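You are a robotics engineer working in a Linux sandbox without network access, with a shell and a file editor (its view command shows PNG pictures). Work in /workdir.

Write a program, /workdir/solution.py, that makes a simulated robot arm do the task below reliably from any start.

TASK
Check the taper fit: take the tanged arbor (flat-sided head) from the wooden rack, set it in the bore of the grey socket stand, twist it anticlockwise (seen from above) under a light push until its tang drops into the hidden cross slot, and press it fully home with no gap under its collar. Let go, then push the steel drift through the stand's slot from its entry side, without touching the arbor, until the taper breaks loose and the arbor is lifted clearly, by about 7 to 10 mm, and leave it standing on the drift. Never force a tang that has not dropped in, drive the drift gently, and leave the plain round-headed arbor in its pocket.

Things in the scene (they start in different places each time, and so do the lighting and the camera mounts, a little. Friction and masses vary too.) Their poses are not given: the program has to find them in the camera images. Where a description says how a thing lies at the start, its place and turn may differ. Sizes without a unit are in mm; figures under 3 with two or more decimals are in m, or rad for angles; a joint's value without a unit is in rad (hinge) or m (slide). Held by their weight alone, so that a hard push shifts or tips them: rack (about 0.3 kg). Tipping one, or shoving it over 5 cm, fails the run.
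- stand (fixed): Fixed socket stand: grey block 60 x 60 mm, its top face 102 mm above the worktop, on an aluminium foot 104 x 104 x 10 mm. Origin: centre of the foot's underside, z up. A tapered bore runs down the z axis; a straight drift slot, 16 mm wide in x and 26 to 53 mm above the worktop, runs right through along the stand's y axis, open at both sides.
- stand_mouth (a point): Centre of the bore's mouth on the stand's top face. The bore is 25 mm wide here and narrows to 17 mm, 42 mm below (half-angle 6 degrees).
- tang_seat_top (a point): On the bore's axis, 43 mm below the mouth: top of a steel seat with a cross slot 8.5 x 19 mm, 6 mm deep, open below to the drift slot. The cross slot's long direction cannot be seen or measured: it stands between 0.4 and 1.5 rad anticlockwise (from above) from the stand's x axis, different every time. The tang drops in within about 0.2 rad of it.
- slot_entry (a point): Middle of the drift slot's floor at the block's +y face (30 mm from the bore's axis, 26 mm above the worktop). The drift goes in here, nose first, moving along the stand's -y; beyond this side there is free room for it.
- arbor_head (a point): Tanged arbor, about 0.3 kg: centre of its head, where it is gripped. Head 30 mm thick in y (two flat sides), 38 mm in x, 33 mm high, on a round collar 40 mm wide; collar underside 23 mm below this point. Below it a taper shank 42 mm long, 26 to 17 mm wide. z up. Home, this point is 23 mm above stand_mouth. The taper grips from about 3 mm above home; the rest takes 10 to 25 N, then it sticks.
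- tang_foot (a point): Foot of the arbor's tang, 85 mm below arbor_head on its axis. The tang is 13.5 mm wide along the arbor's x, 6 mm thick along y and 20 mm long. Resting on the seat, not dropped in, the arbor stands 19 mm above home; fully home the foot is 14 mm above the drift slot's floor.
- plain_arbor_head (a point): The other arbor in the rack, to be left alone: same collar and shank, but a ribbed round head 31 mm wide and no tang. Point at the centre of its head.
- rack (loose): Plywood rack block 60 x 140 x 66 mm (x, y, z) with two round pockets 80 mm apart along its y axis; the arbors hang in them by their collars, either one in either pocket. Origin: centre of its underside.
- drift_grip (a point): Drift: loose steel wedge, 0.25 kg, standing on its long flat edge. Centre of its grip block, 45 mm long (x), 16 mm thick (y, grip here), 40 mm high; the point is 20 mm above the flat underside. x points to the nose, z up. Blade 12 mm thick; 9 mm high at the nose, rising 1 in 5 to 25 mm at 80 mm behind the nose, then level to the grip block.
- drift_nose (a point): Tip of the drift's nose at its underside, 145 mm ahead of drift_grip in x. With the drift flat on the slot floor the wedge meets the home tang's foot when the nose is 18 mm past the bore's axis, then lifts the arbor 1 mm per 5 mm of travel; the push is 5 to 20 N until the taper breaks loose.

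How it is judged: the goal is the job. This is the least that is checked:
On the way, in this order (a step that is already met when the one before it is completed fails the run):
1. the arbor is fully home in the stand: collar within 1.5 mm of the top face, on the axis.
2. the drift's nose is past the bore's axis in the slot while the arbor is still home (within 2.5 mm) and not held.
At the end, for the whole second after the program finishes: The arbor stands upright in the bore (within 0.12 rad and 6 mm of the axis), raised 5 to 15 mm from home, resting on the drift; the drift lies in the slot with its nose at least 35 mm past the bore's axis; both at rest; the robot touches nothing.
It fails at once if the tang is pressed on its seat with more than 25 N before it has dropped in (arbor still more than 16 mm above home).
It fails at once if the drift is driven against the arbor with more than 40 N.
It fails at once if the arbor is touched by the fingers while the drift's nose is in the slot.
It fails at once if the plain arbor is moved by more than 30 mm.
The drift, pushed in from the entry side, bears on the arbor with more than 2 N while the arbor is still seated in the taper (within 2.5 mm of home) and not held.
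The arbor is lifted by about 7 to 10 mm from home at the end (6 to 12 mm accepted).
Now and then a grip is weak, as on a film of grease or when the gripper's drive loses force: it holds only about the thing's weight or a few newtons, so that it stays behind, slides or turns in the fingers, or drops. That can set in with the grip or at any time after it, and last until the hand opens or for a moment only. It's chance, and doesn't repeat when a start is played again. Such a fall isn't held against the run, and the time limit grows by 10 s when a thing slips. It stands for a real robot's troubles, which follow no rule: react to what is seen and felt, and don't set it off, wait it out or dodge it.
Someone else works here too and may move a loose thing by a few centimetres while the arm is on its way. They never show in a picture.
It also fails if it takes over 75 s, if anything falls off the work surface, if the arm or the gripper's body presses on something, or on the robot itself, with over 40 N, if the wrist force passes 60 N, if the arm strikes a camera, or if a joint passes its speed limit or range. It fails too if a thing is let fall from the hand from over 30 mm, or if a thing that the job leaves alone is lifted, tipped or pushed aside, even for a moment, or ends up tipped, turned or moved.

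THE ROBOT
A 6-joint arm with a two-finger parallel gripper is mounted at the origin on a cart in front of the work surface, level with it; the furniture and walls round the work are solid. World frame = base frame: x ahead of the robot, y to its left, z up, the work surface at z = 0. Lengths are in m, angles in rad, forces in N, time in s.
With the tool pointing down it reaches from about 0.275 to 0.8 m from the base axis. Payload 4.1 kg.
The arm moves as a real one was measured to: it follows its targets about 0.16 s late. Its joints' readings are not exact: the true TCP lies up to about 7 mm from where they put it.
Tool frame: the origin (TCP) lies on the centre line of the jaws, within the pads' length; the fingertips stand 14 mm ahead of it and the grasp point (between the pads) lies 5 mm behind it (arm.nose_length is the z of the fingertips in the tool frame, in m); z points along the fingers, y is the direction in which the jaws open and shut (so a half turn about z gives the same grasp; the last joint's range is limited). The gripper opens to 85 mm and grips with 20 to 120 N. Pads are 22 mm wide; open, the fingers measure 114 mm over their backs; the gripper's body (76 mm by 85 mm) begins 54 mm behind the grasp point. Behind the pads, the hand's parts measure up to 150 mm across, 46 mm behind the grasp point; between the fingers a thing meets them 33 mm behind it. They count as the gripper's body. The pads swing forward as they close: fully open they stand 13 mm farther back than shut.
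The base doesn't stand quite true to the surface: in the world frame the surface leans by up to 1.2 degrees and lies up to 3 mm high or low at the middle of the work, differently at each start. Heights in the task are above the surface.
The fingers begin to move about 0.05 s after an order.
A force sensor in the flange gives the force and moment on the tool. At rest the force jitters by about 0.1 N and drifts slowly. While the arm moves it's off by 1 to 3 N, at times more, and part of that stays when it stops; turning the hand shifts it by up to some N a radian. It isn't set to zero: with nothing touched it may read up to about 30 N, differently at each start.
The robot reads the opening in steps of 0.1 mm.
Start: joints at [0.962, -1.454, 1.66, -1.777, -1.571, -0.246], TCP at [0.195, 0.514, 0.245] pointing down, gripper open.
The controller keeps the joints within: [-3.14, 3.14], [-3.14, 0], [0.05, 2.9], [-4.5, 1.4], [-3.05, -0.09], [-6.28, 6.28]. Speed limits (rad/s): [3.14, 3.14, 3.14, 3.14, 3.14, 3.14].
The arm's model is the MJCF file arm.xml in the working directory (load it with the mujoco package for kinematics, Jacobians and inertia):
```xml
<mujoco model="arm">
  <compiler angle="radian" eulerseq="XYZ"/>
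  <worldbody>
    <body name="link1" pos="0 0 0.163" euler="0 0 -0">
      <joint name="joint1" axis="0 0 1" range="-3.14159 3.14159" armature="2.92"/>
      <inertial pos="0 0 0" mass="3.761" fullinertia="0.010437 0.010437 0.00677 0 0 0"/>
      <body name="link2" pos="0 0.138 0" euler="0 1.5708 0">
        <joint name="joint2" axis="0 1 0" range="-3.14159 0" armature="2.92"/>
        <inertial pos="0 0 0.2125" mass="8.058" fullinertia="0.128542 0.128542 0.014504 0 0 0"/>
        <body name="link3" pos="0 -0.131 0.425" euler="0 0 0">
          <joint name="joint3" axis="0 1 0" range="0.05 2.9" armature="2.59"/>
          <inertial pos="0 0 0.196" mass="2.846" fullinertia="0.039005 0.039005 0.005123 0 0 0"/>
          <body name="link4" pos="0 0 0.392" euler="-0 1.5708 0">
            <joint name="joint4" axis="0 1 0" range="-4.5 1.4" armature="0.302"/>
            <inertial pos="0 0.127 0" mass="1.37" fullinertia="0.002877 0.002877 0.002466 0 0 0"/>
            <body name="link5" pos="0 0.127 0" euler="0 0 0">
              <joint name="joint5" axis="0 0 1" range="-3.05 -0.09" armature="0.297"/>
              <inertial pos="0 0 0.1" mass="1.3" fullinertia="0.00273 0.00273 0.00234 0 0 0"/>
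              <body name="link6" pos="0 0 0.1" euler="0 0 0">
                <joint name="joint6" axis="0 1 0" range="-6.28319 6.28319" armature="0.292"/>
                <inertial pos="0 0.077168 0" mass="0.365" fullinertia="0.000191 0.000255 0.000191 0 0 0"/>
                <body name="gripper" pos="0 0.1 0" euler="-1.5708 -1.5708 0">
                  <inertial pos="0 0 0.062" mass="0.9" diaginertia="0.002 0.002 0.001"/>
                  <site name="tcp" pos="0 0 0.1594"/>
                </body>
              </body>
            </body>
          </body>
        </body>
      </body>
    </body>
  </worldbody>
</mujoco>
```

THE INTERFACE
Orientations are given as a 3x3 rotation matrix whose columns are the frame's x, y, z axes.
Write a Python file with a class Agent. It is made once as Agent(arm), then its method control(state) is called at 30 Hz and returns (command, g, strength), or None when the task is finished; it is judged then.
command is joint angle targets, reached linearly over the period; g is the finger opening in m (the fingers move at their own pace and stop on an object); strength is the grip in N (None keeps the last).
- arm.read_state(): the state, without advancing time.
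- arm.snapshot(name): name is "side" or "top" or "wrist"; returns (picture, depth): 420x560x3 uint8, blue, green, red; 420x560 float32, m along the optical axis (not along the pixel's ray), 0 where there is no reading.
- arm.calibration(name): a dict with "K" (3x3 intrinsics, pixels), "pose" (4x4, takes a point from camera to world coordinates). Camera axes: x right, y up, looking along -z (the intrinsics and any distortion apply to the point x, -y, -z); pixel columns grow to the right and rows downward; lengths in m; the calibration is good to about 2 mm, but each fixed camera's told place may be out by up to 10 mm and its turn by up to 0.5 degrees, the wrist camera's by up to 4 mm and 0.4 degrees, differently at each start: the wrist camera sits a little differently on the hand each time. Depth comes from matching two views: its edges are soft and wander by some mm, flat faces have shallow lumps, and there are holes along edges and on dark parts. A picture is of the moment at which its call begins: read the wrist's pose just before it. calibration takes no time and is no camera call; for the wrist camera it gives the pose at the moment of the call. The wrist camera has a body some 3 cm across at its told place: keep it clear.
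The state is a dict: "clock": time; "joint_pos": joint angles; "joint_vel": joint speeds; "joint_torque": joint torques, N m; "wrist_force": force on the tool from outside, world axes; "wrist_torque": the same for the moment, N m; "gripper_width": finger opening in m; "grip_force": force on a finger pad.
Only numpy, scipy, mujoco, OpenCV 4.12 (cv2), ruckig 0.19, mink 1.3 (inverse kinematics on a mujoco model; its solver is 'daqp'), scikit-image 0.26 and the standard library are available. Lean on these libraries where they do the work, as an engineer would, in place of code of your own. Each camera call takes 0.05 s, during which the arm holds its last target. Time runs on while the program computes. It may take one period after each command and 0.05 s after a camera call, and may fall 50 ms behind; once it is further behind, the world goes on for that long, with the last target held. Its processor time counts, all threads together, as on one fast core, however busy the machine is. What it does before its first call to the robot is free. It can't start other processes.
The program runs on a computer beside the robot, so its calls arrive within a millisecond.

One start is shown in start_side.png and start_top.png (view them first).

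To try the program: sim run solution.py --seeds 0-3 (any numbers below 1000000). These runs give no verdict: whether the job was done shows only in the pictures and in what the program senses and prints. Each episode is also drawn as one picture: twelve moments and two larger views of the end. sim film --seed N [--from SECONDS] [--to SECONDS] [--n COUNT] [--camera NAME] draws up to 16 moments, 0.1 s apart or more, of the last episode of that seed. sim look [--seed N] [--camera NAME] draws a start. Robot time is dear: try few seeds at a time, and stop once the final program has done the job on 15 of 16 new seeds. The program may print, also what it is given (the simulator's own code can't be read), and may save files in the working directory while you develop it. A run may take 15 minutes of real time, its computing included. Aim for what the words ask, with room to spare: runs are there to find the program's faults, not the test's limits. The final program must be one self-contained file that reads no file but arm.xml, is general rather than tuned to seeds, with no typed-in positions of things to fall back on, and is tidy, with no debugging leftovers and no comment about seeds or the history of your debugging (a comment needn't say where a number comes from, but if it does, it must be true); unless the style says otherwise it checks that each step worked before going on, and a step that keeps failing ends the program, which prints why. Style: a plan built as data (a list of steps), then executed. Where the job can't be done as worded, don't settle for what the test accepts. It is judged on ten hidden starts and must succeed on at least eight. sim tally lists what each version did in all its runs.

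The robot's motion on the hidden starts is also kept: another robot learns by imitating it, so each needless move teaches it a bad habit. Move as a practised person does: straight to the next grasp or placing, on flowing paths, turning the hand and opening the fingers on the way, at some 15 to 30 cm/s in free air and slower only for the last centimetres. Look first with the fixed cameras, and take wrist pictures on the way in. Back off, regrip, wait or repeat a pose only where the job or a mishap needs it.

View /workdir/start_side.png

View /workdir/start_top.png

```bash
cd /workdir; ls -la; cat arm.xml; sim --help; nproc; python -V
```

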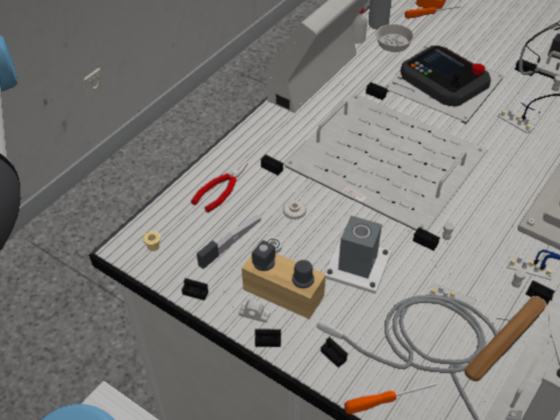

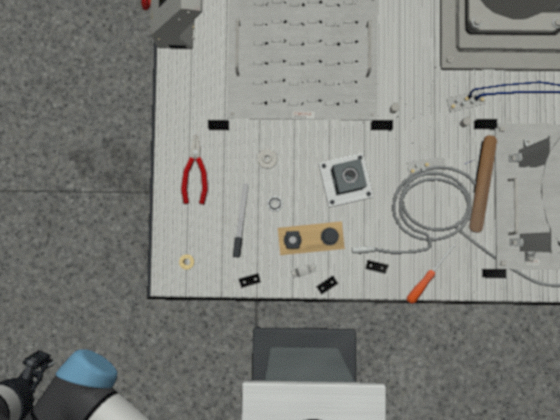

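```text
total 696
drwxr-xr-x  3 agent agent   4096 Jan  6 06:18 .
drwxr-xr-x 23 root  root    4096 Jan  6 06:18 ..
-rw-r--r--  1 agent agent   1908 Jan  1  1970 arm.xml
drwxr-xr-x  2 agent agent   4096 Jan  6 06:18 pics
-rw-r--r--  1 agent agent 324600 Jan  1  1970 start_side.png
-rw-r--r--  1 agent agent 367534 Jan  1  1970 start_top.png
<mujoco model="arm">
  <compiler angle="radian" eulerseq="XYZ"/>
  <worldbody>
    <body name="link1" pos="0 0 0.163" euler="0 0 -0">
      <joint name="joint1" axis="0 0 1" range="-3.14159 3.14159" armature="2.92"/>
      <inertial pos="0 0 0" mass="3.761" fullinertia="0.010437 0.010437 0.00677 0 0 0"/>
      <body name="link2" pos="0 0.138 0" euler="0 1.5708 0">
        <joint name="joint2" axis="0 1 0" range="-3.14159 0" armature="2.92"/>
        <inertial pos="0 0 0.2125" mass="8.058" fullinertia="0.128542 0.128542 0.014504 0 0 0"/>
        <body name="link3" pos="0 -0.131 0.425" euler="0 0 0">
          <joint name="joint3" axis="0 1 0" range="0.05 2.9" armature="2.59"/>
          <inertial pos="0 0 0.196" mass="2.846" fullinertia="0.039005 0.039005 0.005123 0 0 0"/>
          <body name="link4" pos="0 0 0.392" euler="-0 1.5708 0">
            <joint name="joint4" axis="0 1 0" range="-4.5 1.4" armature="0.302"/>
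            <inertial pos="0 0.127 0" mass="1.37" fullinertia="0.002877 0.002877 0.002466 0 0 0"/>
            <body name="link5" pos="0 0.127 0" euler="0 0 0">
              <joint name="joint5" axis="0 0 1" range="-3.05 -0.09" armature="0.297"/>
              <inertial pos="0 0 0.1" mass="1.3" fullinertia="0.00273 0.00273 0.00234 0 0 0"/>
              <body name="link6" pos="0 0 0.1" euler="0 0 0">
                <joint name="joint6" axis="0 1 0" range="-6.28319 6.28319" armature="0.292"/>
                <inertial pos="0 0.077168 0" mass="0.365" fullinertia="0.000191 0.000255 0.000191 0 0 0"/>
                <body name="gripper" pos="0 0.1 0" euler="-1.5708 -1.5708 0">
                  <inertial pos="0 0 0.062" mass="0.9" diaginertia="0.002 0.002 0.001"/>
                  <site name="tcp" pos="0 0 0.1594"/>
                </body>
              </body>
            </body>
          </body>
        </body>
      </body>
    </body>
  </worldbody>
</mujoco>usage: sim [-h] {run,look,film,tally} ...

positional arguments:
  {run,look,film,tally}

options:
  -h, --help            show this help message and exit
4
Python 3.13.15
```

```bash
cd /workdir; sim run --help; sim look --help; sim film --help; sim tally; ls pics; for s in 1 2 3; do sim look --seed $s; done
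```

```text
usage: sim run [-h] [--seeds SEEDS] [--film] program

positional arguments:
  program

options:
  -h, --help     show this help message and exit
  --seeds SEEDS
  --film
usage: sim look [-h] [--seed SEED] [--camera CAMERA]

options:
  -h, --help       show this help message and exit
  --seed SEED
  --camera CAMERA
usage: sim film [-h] [--seed SEED] [--from START] [--to STOP] [--n N]
                [--camera CAMERA]

options:
  -h, --help       show this help message and exit
  --seed SEED
  --from START
  --to STOP
  --n N
  --camera CAMERA
no runs yet
picture: /workdir/pics/look_1.png
picture: /workdir/pics/look_2.png
picture: /workdir/pics/look_3.png
```

View /workdir/pics/look_1.png

View /workdir/pics/look_2.png

View /workdir/pics/look_3.png

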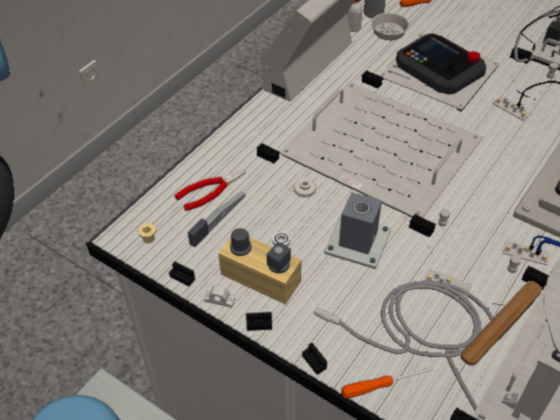

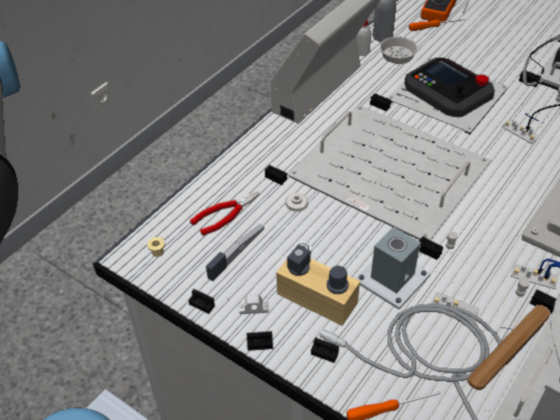

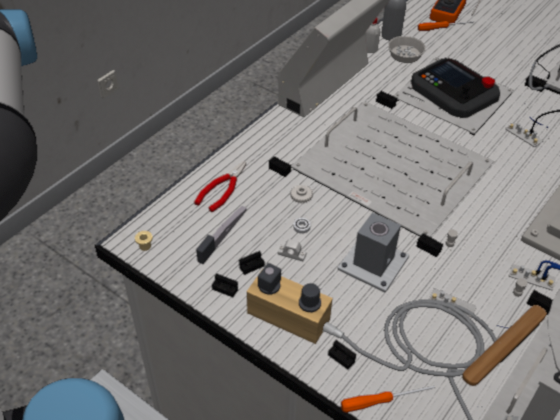

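```bash
cd /workdir; mkdir -p dev data; cat > dev/probe0.py <<'E'
import numpy as np, pickle, time, os
class Agent:
    def __init__(s, arm):
        s.arm=arm
    def control(s, st):
        a=s.arm
        d={'state':st}
        for n in ['side','top','wrist']:
            d[n]=(a.calibration(n),)+tuple(a.snapshot(n))
        print(st, dir(a), a.nose_length)
        for n in ['side','top','wrist']: print(n,d[n][0])
        k=len([f for f in os.listdir('/workdir/data') if f.startswith('p0_')])
        pickle.dump(d,open('/workdir/data/p0_%d_%d.pkl'%(k,os.getpid()),'wb'))
        return None
E
time sim run dev/probe0.py --seeds 0-5; ls data pics
```

```text
seed 0: ran (1.45 s)
  peaks (forces smoothed over 0.04 s; joint_speed as a share of its limit): {'wrist_N': 0.02, 'joint_speed': 0.0}
  printed:
    {'clock': 0.0, 'joint_pos': array([ 0.961896, -1.4535  ,  1.660008, -1.777296, -1.5708  , -0.246108]), 'joint_vel': array([ 0.00084586, -0.00073145, -0.0025705 , -0.00034773, -0.00241864,
            0.00032947]), 'joint_torque': array([-2.23856675e-02, -2.83091063e+01, -2.26102683e+01, -2.53837883e+00,
           -1.44948770e-02,  1.46682199e-02]), 'wrist_force': array([  6.03341375,  11.0508024 , -18.47530072]), 'wrist_torque': array([ 0.27218403, -0.35287658, -0.1210458 ]), 'grip_force': 0.0, 'gripper_width': 0.085384} ['IKError', '__class__', '__delattr__', '__dict__', '__dir__', '__doc__', '__eq__', '__format__', '__ge__', '__getattribute__', '__getstate__', '__gt__', '__hash__', '__init__', '__init_subclass__', '__le__', '__lt__', '__module__', '__ne__', '__new__', '__reduce__', '__reduce_ex__', '__repr__', '__setattr__', '__sizeof__', '__str__', '__subclasshook__', '__weakref__', 'calibration', 'nose_length', 'read_state', 'snapshot'] 0.014
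    side {'K': array([[717.07902552,   0.        , 283.96156467],
           [  0.        , 717.07902552, 226.86165107],
           [  0.        ,   0.        ,   1.        ]]), 'pose': array([[ 0.56168155,  0.62134277, -0.54630302, -0.18754488],
           [-0.82683748,  0.39824254, -0.39716829, -0.47271643],
           [-0.02921654,  0.67478592,  0.73743499,  1.05450903],
           [ 0.        ,  0.        ,  0.        ,  1.        ]])}
    top {'K': array([[625.58604767,   0.        , 280.02249707],
           [  0.        , 625.58604767, 202.10188446],
           [  0.        ,   0.        ,   1.        ]]), 'pose': array([[-1.60619188e-04,  9.98143302e-01, -6.09091313e-02,
             4.73442764e-01],
           [-9.99951211e-01, -7.61895270e-04, -9.84859408e-03,
             6.37324169e-02],
           [-9.87671460e-03,  6.09045777e-02,  9.98094726e-01,
             1.40410182e+00],
           [ 0.00000000e+00,  0.00000000e+00,  0.00000000e+00,
             1.00000000e+00]])}
    wrist {'K': array([[425.87343009,   0.        , 277.84654207],
           [  0.        , 425.87343009, 208.5556765 ],
           [  0.        ,   0.        ,   1.        ]]), 'pose': array([[ 9.34552249e-01,  3.37699138e-01,  1.12122193e-01,
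             2.38511780e-01],
           [-3.55825906e-01,  8.86822729e-01,  2.94844657e-01,
             5.84326227e-01],
           [ 1.36276925e-04, -3.15443718e-01,  9.48944278e-01,
             3.72971917e-01],
           [ 0.00000000e+00,  0.00000000e+00,  0.00000000e+00,
             1.00000000e+00]])}
seed 1: ran (1.6 s, 0.15 s of it while the program computed)
  peaks (forces smoothed over 0.04 s; joint_speed as a share of its limit): {'wrist_N': 0.02, 'joint_speed': 0.0}
  printed:
    {'clock': 0.0, 'joint_pos': array([ 0.961896, -1.4535  ,  1.659996, -1.777296, -1.5708  , -0.246096]), 'joint_vel': array([-0.00077105,  0.00011084, -0.00189545,  0.0003152 ,  0.00138911,
            0.001696  ]), 'joint_torque': array([-5.08614267e-01, -2.76060560e+01, -2.27028433e+01, -2.56390035e+00,
            1.55691061e-02,  3.41912503e-02]), 'wrist_force': array([  1.49496189, -10.92392858,  -4.77459841]), 'wrist_torque': array([-0.1094282 ,  0.04680505, -0.1242682 ]), 'grip_force': 0.0, 'gripper_width': 0.085384} ['IKError', '__class__', '__delattr__', '__dict__', '__dir__', '__doc__', '__eq__', '__format__', '__ge__', '__getattribute__', '__getstate__', '__gt__', '__hash__', '__init__', '__init_subclass__', '__le__', '__lt__', '__module__', '__ne__', '__new__', '__reduce__', '__reduce_ex__', '__repr__', '__setattr__', '__sizeof__', '__str__', '__subclasshook__', '__weakref__', 'calibration', 'nose_length', 'read_state', 'snapshot'] 0.014
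    side {'K': array([[717.07902552,   0.        , 283.96156467],
           [  0.        , 717.07902552, 226.86165107],
           [  0.        ,   0.        ,   1.        ]]), 'pose': array([[ 0.56681397,  0.64110455, -0.51740398, -0.15220128],
           [-0.82370576,  0.42943147, -0.3702667 , -0.45517945],
           [-0.01519011,  0.63606098,  0.77148927,  1.09320952],
           [ 0.        ,  0.        ,  0.        ,  1.        ]])}
    top {'K': array([[625.58604767,   0.        , 280.02249707],
           [  0.        , 625.58604767, 202.10188446],
           [  0.        ,   0.        ,   1.        ]]), 'pose': array([[-0.01909554,  0.99960776, -0.02048615,  0.49087084],
           [-0.99980681, -0.01899586,  0.00504938,  0.07170827],
           [ 0.00465824,  0.02057861,  0.99977739,  1.39451866],
           [ 0.        ,  0.        ,  0.        ,  1.        ]])}
    wrist {'K': array([[425.87343009,   0.        , 277.84654207],
           [  0.        , 425.87343009, 208.5556765 ],
           [  0.        ,   0.        ,   1.        ]]), 'pose': array([[ 9.34552304e-01,  3.37698949e-01,  1.12122305e-01,
             2.38508301e-01],
           [-3.55825761e-01,  8.86822824e-01,  2.94844547e-01,
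             5.84327910e-01],
           [ 1.36074704e-04, -3.15443655e-01,  9.48944299e-01,
             3.72971204e-01],
           [ 0.00000000e+00,  0.00000000e+00,  0.00000000e+00,
             1.00000000e+00]])}
seed 2: ran (1.82 s, 0.38 s of it while the program computed)
  peaks (forces smoothed over 0.04 s; joint_speed as a share of its limit): {'wrist_N': 0.02, 'joint_speed': 0.0}
  printed:
    {'clock': 0.0, 'joint_pos': array([ 0.961908, -1.4535  ,  1.659996, -1.777296, -1.5708  , -0.246096]), 'joint_vel': array([-0.00070526, -0.00086966,  0.00206698,  0.00030706,  0.00192198,
           -0.00154067]), 'joint_torque': array([ 9.49658596e-02, -2.85613096e+01, -2.25839621e+01, -2.53169616e+00,
           -8.61238607e-03, -2.64380254e-02]), 'wrist_force': array([ -0.45597899,  -3.84297135, -15.95849411]), 'wrist_torque': array([ 0.13638088,  0.21873398, -0.0550211 ]), 'grip_force': 0.0, 'gripper_width': 0.085384} ['IKError', '__class__', '__delattr__', '__dict__', '__dir__', '__doc__', '__eq__', '__format__', '__ge__', '__getattribute__', '__getstate__', '__gt__', '__hash__', '__init__', '__init_subclass__', '__le__', '__lt__', '__module__', '__ne__', '__new__', '__reduce__', '__reduce_ex__', '__repr__', '__setattr__', '__sizeof__', '__str__', '__subclasshook__', '__weakref__', 'calibration', 'nose_length', 'read_state', 'snapshot'] 0.014
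    side {'K': array([[717.07902552,   0.        , 283.96156467],
           [  0.        , 717.07902552, 226.86165107],
           [  0.        ,   0.        ,   1.        ]]), 'pose': array([[ 0.58525929,  0.5984151 , -0.54714799, -0.16780283],
           [-0.81047896,  0.41142677, -0.41695548, -0.47382956],
           [-0.02440112,  0.687479  ,  0.72579419,  1.06651157],
           [ 0.        ,  0.        ,  0.        ,  1.        ]])}
    top {'K': array([[625.58604767,   0.        , 280.02249707],
           [  0.        , 625.58604767, 202.10188446],
           [  0.        ,   0.        ,   1.        ]]), 'pose': array([[-0.03000522,  0.99747796, -0.06432265,  0.45254475],
           [-0.99935662, -0.03120216, -0.01768519,  0.04094973],
           [-0.01964759,  0.06375062,  0.99777243,  1.42592707],
           [ 0.        ,  0.        ,  0.        ,  1.        ]])}
    wrist {'K': array([[425.87343009,   0.        , 277.84654207],
           [  0.        , 425.87343009, 208.5556765 ],
           [  0.        ,   0.        ,   1.        ]]), 'pose': array([[ 9.34552301e-01,  3.37698978e-01,  1.12122238e-01,
             2.38505265e-01],
           [-3.55825769e-01,  8.86822860e-01,  2.94844430e-01,
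             5.84327787e-01],
           [ 1.36098662e-04, -3.15443522e-01,  9.48944343e-01,
             3.72971438e-01],
           [ 0.00000000e+00,  0.00000000e+00,  0.00000000e+00,
             1.00000000e+00]])}
seed 3: ran (1.72 s, 0.28 s of it while the program computed)
  peaks (forces smoothed over 0.04 s; joint_speed as a share of its limit): {'wrist_N': 0.04, 'joint_speed': 0.0}
  printed:
    {'clock': 0.0, 'joint_pos': array([ 0.961896, -1.4535  ,  1.659996, -1.777296, -1.5708  , -0.246096]), 'joint_vel': array([-0.00071106,  0.00107567,  0.00010319,  0.00109304, -0.00043806,
           -0.00087492]), 'joint_torque': array([ 6.16132296e-01, -2.87116063e+01, -2.25746864e+01, -2.48595494e+00,
            3.82811416e-02, -5.28693527e-03]), 'wrist_force': array([5.33426983, 0.24616702, 1.02086597]), 'wrist_torque': array([ 0.00184106, -0.07133796, -0.02986825]), 'grip_force': 0.0, 'gripper_width': 0.085384} ['IKError', '__class__', '__delattr__', '__dict__', '__dir__', '__doc__', '__eq__', '__format__', '__ge__', '__getattribute__', '__getstate__', '__gt__', '__hash__', '__init__', '__init_subclass__', '__le__', '__lt__', '__module__', '__ne__', '__new__', '__reduce__', '__reduce_ex__', '__repr__', '__setattr__', '__sizeof__', '__str__', '__subclasshook__', '__weakref__', 'calibration', 'nose_length', 'read_state', 'snapshot'] 0.014
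    side {'K': array([[717.07902552,   0.        , 283.96156467],
           [  0.        , 717.07902552, 226.86165107],
           [  0.        ,   0.        ,   1.        ]]), 'pose': array([[ 0.60362328,  0.56630728, -0.56119069, -0.20951049],
           [-0.79657283,  0.45780722, -0.39482183, -0.46575743],
           [ 0.03332667,  0.68535291,  0.72744809,  1.05423002],
           [ 0.        ,  0.        ,  0.        ,  1.        ]])}
    top {'K': array([[625.58604767,   0.        , 280.02249707],
           [  0.        , 625.58604767, 202.10188446],
           [  0.        ,   0.        ,   1.        ]]), 'pose': array([[-0.01228676,  0.99783418, -0.06462181,  0.4441745 ],
           [-0.99990147, -0.0126996 , -0.00598166,  0.05239584],
           [-0.00678938,  0.06454195,  0.9978919 ,  1.41699302],
           [ 0.        ,  0.        ,  0.        ,  1.        ]])}
    wrist {'K': array([[425.87343009,   0.        , 277.84654207],
           [  0.        , 425.87343009, 208.5556765 ],
           [  0.        ,   0.        ,   1.        ]]), 'pose': array([[ 9.34552188e-01,  3.37699266e-01,  1.12122318e-01,
             2.38510412e-01],
           [-3.55826067e-01,  8.86822707e-01,  2.94844528e-01,
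             5.84327498e-01],
           [ 1.36163150e-04, -3.15443642e-01,  9.48944303e-01,
             3.72971386e-01],
           [ 0.00000000e+00,  0.00000000e+00,  0.00000000e+00,
             1.00000000e+00]])}
seed 4: ran (1.45 s)
  peaks (forces smoothed over 0.04 s; joint_speed as a share of its limit): {'wrist_N': 0.02, 'joint_speed': 0.0}
  printed:
    {'clock': 0.0, 'joint_pos': array([ 0.961896, -1.4535  ,  1.659996, -1.777296, -1.5708  , -0.246096]), 'joint_vel': array([-0.00022207,  0.000432  , -0.00089529, -0.00051182, -0.00103407,
            0.00032375]), 'joint_torque': array([-3.60540601e-01, -2.76961955e+01, -2.27285539e+01, -2.55472156e+00,
           -4.57913233e-02, -2.00789034e-02]), 'wrist_force': array([-13.57929259,  -1.3791901 ,  -3.96759796]), 'wrist_torque': array([ 0.00355381,  0.42274364, -0.14181268]), 'grip_force': 0.0, 'gripper_width': 0.085384} ['IKError', '__class__', '__delattr__', '__dict__', '__dir__', '__doc__', '__eq__', '__format__', '__ge__', '__getattribute__', '__getstate__', '__gt__', '__hash__', '__init__', '__init_subclass__', '__le__', '__lt__', '__module__', '__ne__', '__new__', '__reduce__', '__reduce_ex__', '__repr__', '__setattr__', '__sizeof__', '__str__', '__subclasshook__', '__weakref__', 'calibration', 'nose_length', 'read_state', 'snapshot'] 0.014
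    side {'K': array([[717.07902552,   0.        , 283.96156467],
           [  0.        , 717.07902552, 226.86165107],
           [  0.        ,   0.        ,   1.        ]]), 'pose': array([[ 0.5769094 ,  0.61163968, -0.54136166, -0.16762832],
           [-0.8167686 ,  0.43850012, -0.37497559, -0.45262361],
           [ 0.0080372 ,  0.65849415,  0.75254293,  1.09557085],
           [ 0.        ,  0.        ,  0.        ,  1.        ]])}
    top {'K': array([[625.58604767,   0.        , 280.02249707],
           [  0.        , 625.58604767, 202.10188446],
           [  0.        ,   0.        ,   1.        ]]), 'pose': array([[-0.03495215,  0.99798606, -0.05293547,  0.48681708],
           [-0.9993508 , -0.03443873,  0.01058059,  0.07370258],
           [ 0.00873625,  0.05327092,  0.99854188,  1.39209408],
           [ 0.        ,  0.        ,  0.        ,  1.        ]])}
    wrist {'K': array([[425.87343009,   0.        , 277.84654207],
           [  0.        , 425.87343009, 208.5556765 ],
           [  0.        ,   0.        ,   1.        ]]), 'pose': array([[ 9.34552331e-01,  3.37698872e-01,  1.12122308e-01,
             2.38507413e-01],
           [-3.55825690e-01,  8.86822878e-01,  2.94844470e-01,
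             5.84328328e-01],
           [ 1.36016777e-04, -3.15443584e-01,  9.48944322e-01,
             3.72971112e-01],
           [ 0.00000000e+00,  0.00000000e+00,  0.00000000e+00,
             1.00000000e+00]])}
seed 5: ran (2.02 s, 0.57 s of it while the program computed)
  peaks (forces smoothed over 0.04 s; joint_speed as a share of its limit): {'wrist_N': 0.02, 'joint_speed': 0.0}
  printed:
    {'clock': 0.0, 'joint_pos': array([ 0.961896, -1.4535  ,  1.659996, -1.777308, -1.5708  , -0.246108]), 'joint_vel': array([ 0.0003804 ,  0.00182883, -0.00109507, -0.00143527,  0.00035346,
            0.00025501]), 'joint_torque': array([-3.98439923e-02, -2.86762178e+01, -2.26248574e+01, -2.49919878e+00,
           -5.93686595e-02,  1.70605925e-02]), 'wrist_force': array([  2.30189519, -12.91539949,  -2.60739482]), 'wrist_torque': array([-0.77680268, -0.24832951,  0.53233606]), 'grip_force': 0.0, 'gripper_width': 0.085384} ['IKError', '__class__', '__delattr__', '__dict__', '__dir__', '__doc__', '__eq__', '__format__', '__ge__', '__getattribute__', '__getstate__', '__gt__', '__hash__', '__init__', '__init_subclass__', '__le__', '__lt__', '__module__', '__ne__', '__new__', '__reduce__', '__reduce_ex__', '__repr__', '__setattr__', '__sizeof__', '__str__', '__subclasshook__', '__weakref__', 'calibration', 'nose_length', 'read_state', 'snapshot'] 0.014
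    side {'K': array([[717.07902552,   0.        , 283.96156467],
           [  0.        , 717.07902552, 226.86165107],
           [  0.        ,   0.        ,   1.        ]]), 'pose': array([[ 0.60453697,  0.59955769, -0.52446699, -0.1600637 ],
           [-0.79597911,  0.42916722, -0.42688728, -0.48440088],
           [-0.03085951,  0.67553391,  0.73668285,  1.05839274],
           [ 0.        ,  0.        ,  0.        ,  1.        ]])}
    top {'K': array([[625.58604767,   0.        , 280.02249707],
           [  0.        , 625.58604767, 202.10188446],
           [  0.        ,   0.        ,   1.        ]]), 'pose': array([[-0.0229955 ,  0.9971703 , -0.07157235,  0.44566429],
           [-0.9996277 , -0.02398566, -0.01300559,  0.04322621],
           [-0.01468549,  0.07124664,  0.99735062,  1.42006054],
           [ 0.        ,  0.        ,  0.        ,  1.        ]])}
    wrist {'K': array([[425.87343009,   0.        , 277.84654207],
           [  0.        , 425.87343009, 208.5556765 ],
           [  0.        ,   0.        ,   1.        ]]), 'pose': array([[ 9.34552272e-01,  3.37699093e-01,  1.12122136e-01,
             2.38507701e-01],
           [-3.55825845e-01,  8.86822822e-01,  2.94844450e-01,
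             5.84326867e-01],
           [ 1.36233763e-04, -3.15443504e-01,  9.48944349e-01,
             3.72971883e-01],
           [ 0.00000000e+00,  0.00000000e+00,  0.00000000e+00,
             1.00000000e+00]])}
6 run
data:
p0_0_990.pkl
p0_1_983.pkl
p0_2_988.pkl
p0_3_981.pkl
p0_4_1019.pkl
p0_5_1016.pkl

pics:
look_1.png
look_2.png
look_3.png

real	1m20.039s
user	0m0.057s
sys	0m0.121s
```

```bash
cd /workdir; cat > dev/v0.py <<'E'
import pickle,glob,cv2,numpy as np
fs=sorted(glob.glob('data/p0_*'))
rows=[]
def cloud(cal,dep):
    K=cal['K'];T=cal['pose'];v,u=np.mgrid[:420,:560]
    P=np.stack([(u-K[0,2])/K[0,0]*dep,-(v-K[1,2])/K[1,1]*dep,-dep],-1)
    return P@T[:3,:3].T+T[:3,3]
for f in fs[:3]:
    d=pickle.load(open(f,'rb'))
    r=[]
    for n,(x0,y0) in [('top',(170,120)),('side',(180,160))]:
        cal,im,dep=d[n]
        P=cloud(cal,dep)
        z=np.clip((P[...,2]+0.02)/0.15*255,0,255).astype(np.uint8)
        c=cv2.applyColorMap(z,cv2.COLORMAP_TURBO);c[dep==0]=0
        for a in (im,c): r.append(cv2.resize(a[y0:y0+190,x0:x0+240],None,fx=2,fy=2,interpolation=cv2.INTER_CUBIC))
    rows.append(np.hstack(r))
cv2.imwrite('pics/a.png',np.vstack(rows))
d=pickle.load(open(fs[0],'rb'));cv2.imwrite('pics/b.png',d['wrist'][1])
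import mujoco
m=mujoco.MjModel.from_xml_path('arm.xml');D=mujoco.MjData(m);D.qpos[:]=d['state']['joint_pos'];mujoco.mj_kinematics(m,D)
T=np.eye(4);T[:3,:3]=D.site_xmat[0].reshape(3,3);T[:3,3]=D.site_xpos[0];np.set_printoptions(precision=4,suppress=True)
print(T);print(np.linalg.inv(T)@d['wrist'][0]['pose'])
E
python dev/v0.py
```

View /workdir/pics/a.png

View /workdir/pics/b.png

```text
[[ 0.3549  0.9349  0.      0.1952]
 [ 0.9349 -0.3549 -0.      0.5142]
 [-0.      0.     -1.      0.2453]
 [ 0.      0.      0.      1.    ]]
[[-0.001   0.9489  0.3154  0.081 ]
 [ 1.      0.001   0.0002  0.0156]
 [-0.0001  0.3154 -0.9489 -0.1277]
 [ 0.      0.      0.      1.    ]]
```

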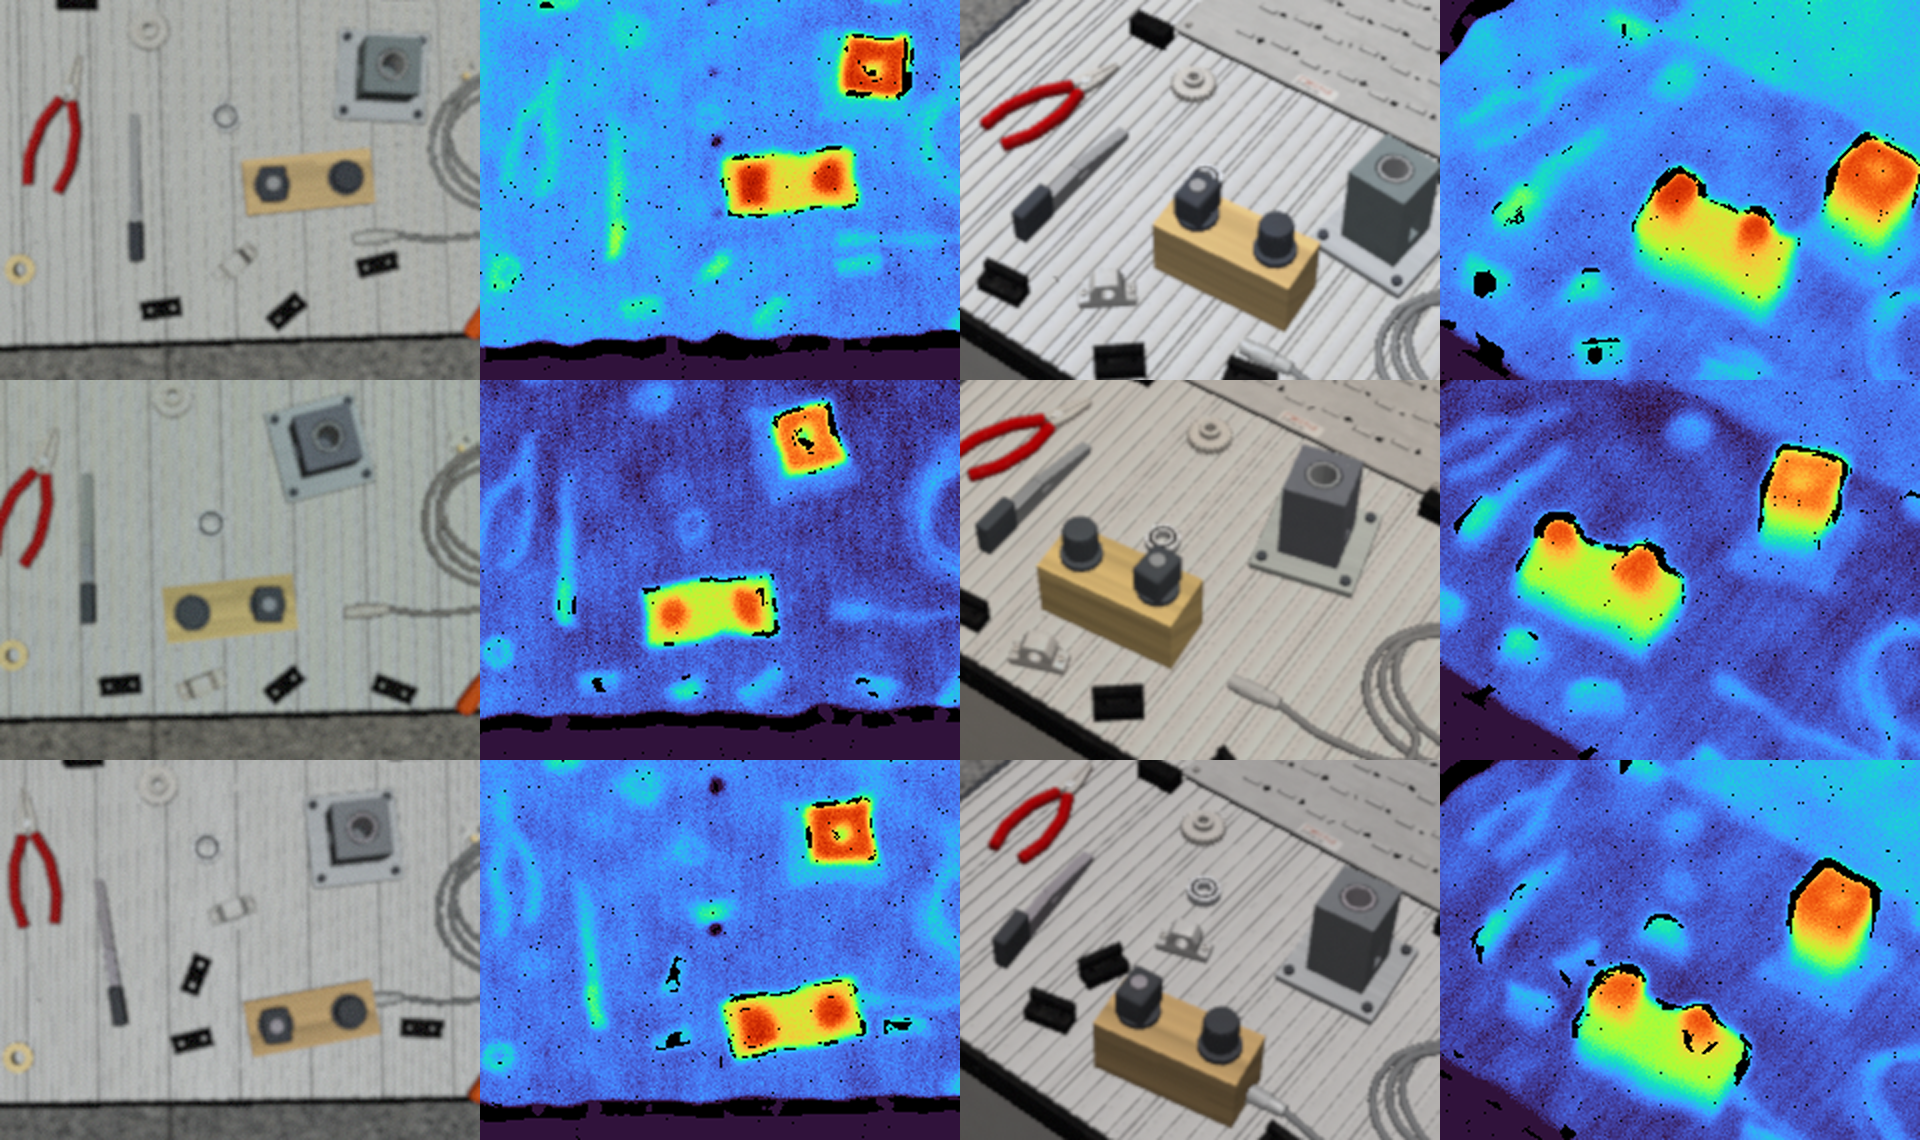

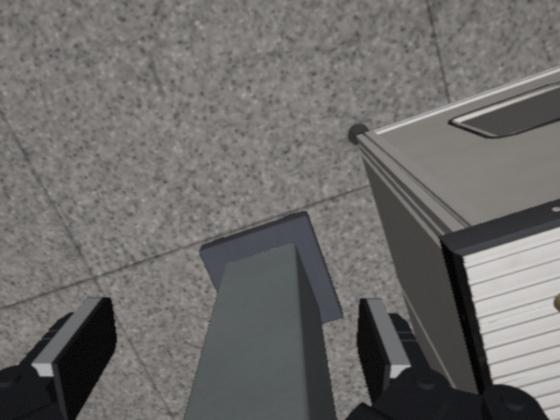

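```bash
cd /workdir; cat > dev/coarse.py <<'E'
import numpy as np, cv2
def cloud(cal,dep):
    K=cal['K'];T=cal['pose'];v,u=np.mgrid[:420,:560]
    P=np.stack([(u-K[0,2])/K[0,0]*dep,-(v-K[1,2])/K[1,1]*dep,-dep],-1)
    return P@T[:3,:3].T+T[:3,3]
def plane(P,ok):
    r=np.hypot(P[...,0],P[...,1])
    Q=P[ok&(r>0.3)&(r<0.8)&(abs(P[...,2])<0.03)][::5]
    A=np.c_[Q[:,:2],np.ones(len(Q))];w=np.ones(len(Q),bool)
    for t in (0.008,0.005,0.004,0.003,0.003):
        c=np.linalg.lstsq(A[w],Q[w,2],rcond=None)[0]; e=Q[:,2]-A@c; w=abs(e)<t
    return c
def coarse(cal,im,dep):
    P=cloud(cal,dep);ok=dep>0;c=plane(P,ok)
    H=P[...,2]-(P[...,0]*c[0]+P[...,1]*c[1]+c[2]);H[~ok]=-1
    r=np.hypot(P[...,0],P[...,1]);H[r>0.85]=-1
    out={'plane':c}
    m=cv2.morphologyEx(((H>0.045)&(H<0.13)).astype(np.uint8),cv2.MORPH_CLOSE,np.ones((3,3)))
    n,l=cv2.connectedComponents(m)
    for i in range(1,n):
        s=(l==i)&ok
        if s.sum()<200: continue
        (x,y),(a,b),t=cv2.minAreaRect((P[s][:,:2]*1000).astype(np.float32))
        if a<b:a,b,t=b,a,t+90
        h=np.median(H[s])
        if abs(a-145)<20 and abs(b-65)<15 and h<0.08: out['rack']=(x/1e3,y/1e3,np.radians(t))
        if abs(a-68)<18 and abs(b-65)<15 and h>0.08: out['stand']=(x/1e3,y/1e3,np.radians(t))
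    m=((H>0.011)&(H<0.05)).astype(np.uint8);n,l=cv2.connectedComponents(m)
    for i in range(1,n):
        s=(l==i)&ok
        if s.sum()<100: continue
        (x,y),(a,b),t=cv2.minAreaRect((P[s][:,:2]*1000).astype(np.float32))
        if a<b:a,b,t=b,a,t+90
        if 100<a<185 and b<32 and H[s].max()>0.025: out['drift']=(x/1e3,y/1e3,np.radians(t),a,b)
    return out
if __name__=='__main__':
    import glob,pickle
    for f in sorted(glob.glob('data/p0_*')):
        d=pickle.load(open(f,'rb'));print({k:np.round(v,3).tolist() for k,v in coarse(*d['top']).items()}, plane(cloud(d['side'][0],d['side'][2]),d['side'][2]>0).round(3))
E
python dev/coarse.py; python -c "
import ruckig,mink;print(dir(ruckig));print(dir(mink))"
```

```text
{'plane': [0.01, 0.012, 0.005], 'stand': [0.645, -0.128, 1.399], 'rack': [0.52, -0.032, 1.64], 'drift': [0.076, -0.001, 1.56, 109.742, 27.155]} [ 0.015  0.017 -0.005]
{'plane': [-0.012, 0.001, 0.0], 'stand': [0.63, -0.053, 0.301], 'rack': [0.448, 0.057, 1.641], 'drift': [0.506, 0.212, 3.055, 148.383, 26.11]} [-0.016 -0.007  0.003]
{'plane': [0.019, -0.002, -0.007], 'stand': [0.631, -0.094, 1.661], 'rack': [0.429, -0.039, 1.76], 'drift': [0.068, -0.006, 1.574, 101.633, 25.356]} [ 0.029 -0.004 -0.021]
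{'plane': [-0.001, 0.008, 0.014], 'stand': [0.467, -0.472, 0.248], 'rack': [0.488, -0.08, 1.55], 'drift': [0.489, 0.18, 2.79, 166.144, 23.485]} [ 0.002  0.01  -0.011]
{'plane': [0.003, 0.011, -0.002], 'stand': [0.575, -0.088, 1.608], 'rack': [0.428, -0.076, 1.437], 'drift': [0.486, 0.179, 0.152, 141.105, 27.2]} [ 0.003  0.017 -0.002]
{'plane': [-0.006, -0.008, -0.008], 'stand': [0.625, -0.117, 1.463], 'rack': [0.438, -0.012, 1.685], 'drift': [0.51, 0.165, 0.045, 123.092, 26.159]} [-0.012 -0.003  0.008]
Traceback (most recent call last):
  File "<string>", line 2, in <module>
    import ruckig,mink;print(dir(ruckig));print(dir(mink))
    ^^^^^^^^^^^^^^^^^^
ImportError: libstdc++.so.6: cannot open shared object file: No such file or directory
```

```bash
cd /workdir; which python sim; for m in ruckig mink daqp "cv2,ruckig" "mujoco,ruckig" "numpy,ruckig" "scipy.optimize,ruckig,mink" skimage matplotlib; do echo "$m: $(python -c "import $m" 2>&1 | tail -1)"; done; echo $LD_LIBRARY_PATH
cat > dev/imp.py <<'E'
import numpy as np
import ruckig, mink
class Agent:
    def __init__(s,a): print(dir(ruckig)); print(dir(mink))
    def control(s,st): return None
E
sim run dev/imp.py --seeds 0
```

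```text
/bin/python
/bin/sim
ruckig: ImportError: libstdc++.so.6: cannot open shared object file: No such file or directory
mink: 
daqp: 
cv2,ruckig: 
mujoco,ruckig: 
numpy,ruckig: 
scipy.optimize,ruckig,mink: 
skimage: 
matplotlib: ModuleNotFoundError: No module named 'matplotlib'

seed 0: ran (1.3 s)
  peaks (forces smoothed over 0.04 s; joint_speed as a share of its limit): {'wrist_N': 0.02, 'joint_speed': 0.0}
  printed:
    ['Bound', 'BrakeProfile', 'Continuous', 'ControlInterface', 'Discrete', 'DurationDiscretization', 'Error', 'ErrorExecutionTimeCalculation', 'ErrorInvalidInput', 'ErrorPositionalLimits', 'ErrorSynchronizationCalculation', 'Finished', 'InputParameter', 'No', 'OutputParameter', 'Phase', 'Position', 'Profile', 'Result', 'Ruckig', 'RuckigError', 'Synchronization', 'Time', 'TimeIfNecessary', 'Trajectory', 'Velocity', 'Working', '__doc__', '__file__', '__loader__', '__name__', '__package__', '__spec__', '__version__']
    ['AxisAlignTask', 'CollisionAvoidanceLimit', 'ComTask', 'Configuration', 'ConfigurationLimit', 'Constraint', 'DampingTask', 'DofFreezingTask', 'EqualityConstraintTask', 'FRAME_TO_ENUM', 'FRAME_TO_JAC_FUNC', 'FRAME_TO_POS_ATTR', 'FRAME_TO_XMAT_ATTR', 'FrameTask', 'FreeJointVelocityLimit', 'IntegrationTimestepNotSet', 'InvalidConstraint', 'InvalidDamping', 'InvalidFrame', 'InvalidGain', 'InvalidKeyframe', 'InvalidMocapBody', 'InvalidTarget', 'KineticEnergyRegularizationTask', 'Limit', 'LimitDefinitionError', 'LookAtTask', 'MatrixLieGroup', 'MinkError', 'NoSolutionFound', 'NotWithinConfigurationLimits', 'Objective', 'PostureTask', 'RelativeFrameTask', 'SE3', 'SO3', 'SUPPORTED_FRAMES', 'TargetNotSet', 'Task', 'TaskDefinitionError', 'UnsupportedFrame', 'VelocityLimit', '__builtins__', '__cached__', '__doc__', '__file__', '__loader__', '__name__', '__package__', '__path__', '__spec__', 'build_ik', 'configuration', 'constants', 'custom_configuration_vector', 'exceptions', 'get_body_geom_ids', 'get_body_joint_ids', 'get_freejoint_dims', 'get_subtree_body_ids',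 'get_subtree_geom_ids', 'get_subtree_joint_ids', 'lie', 'limits', 'move_mocap_to_frame', 'solve_ik', 'tasks', 'utils']
1 run
```

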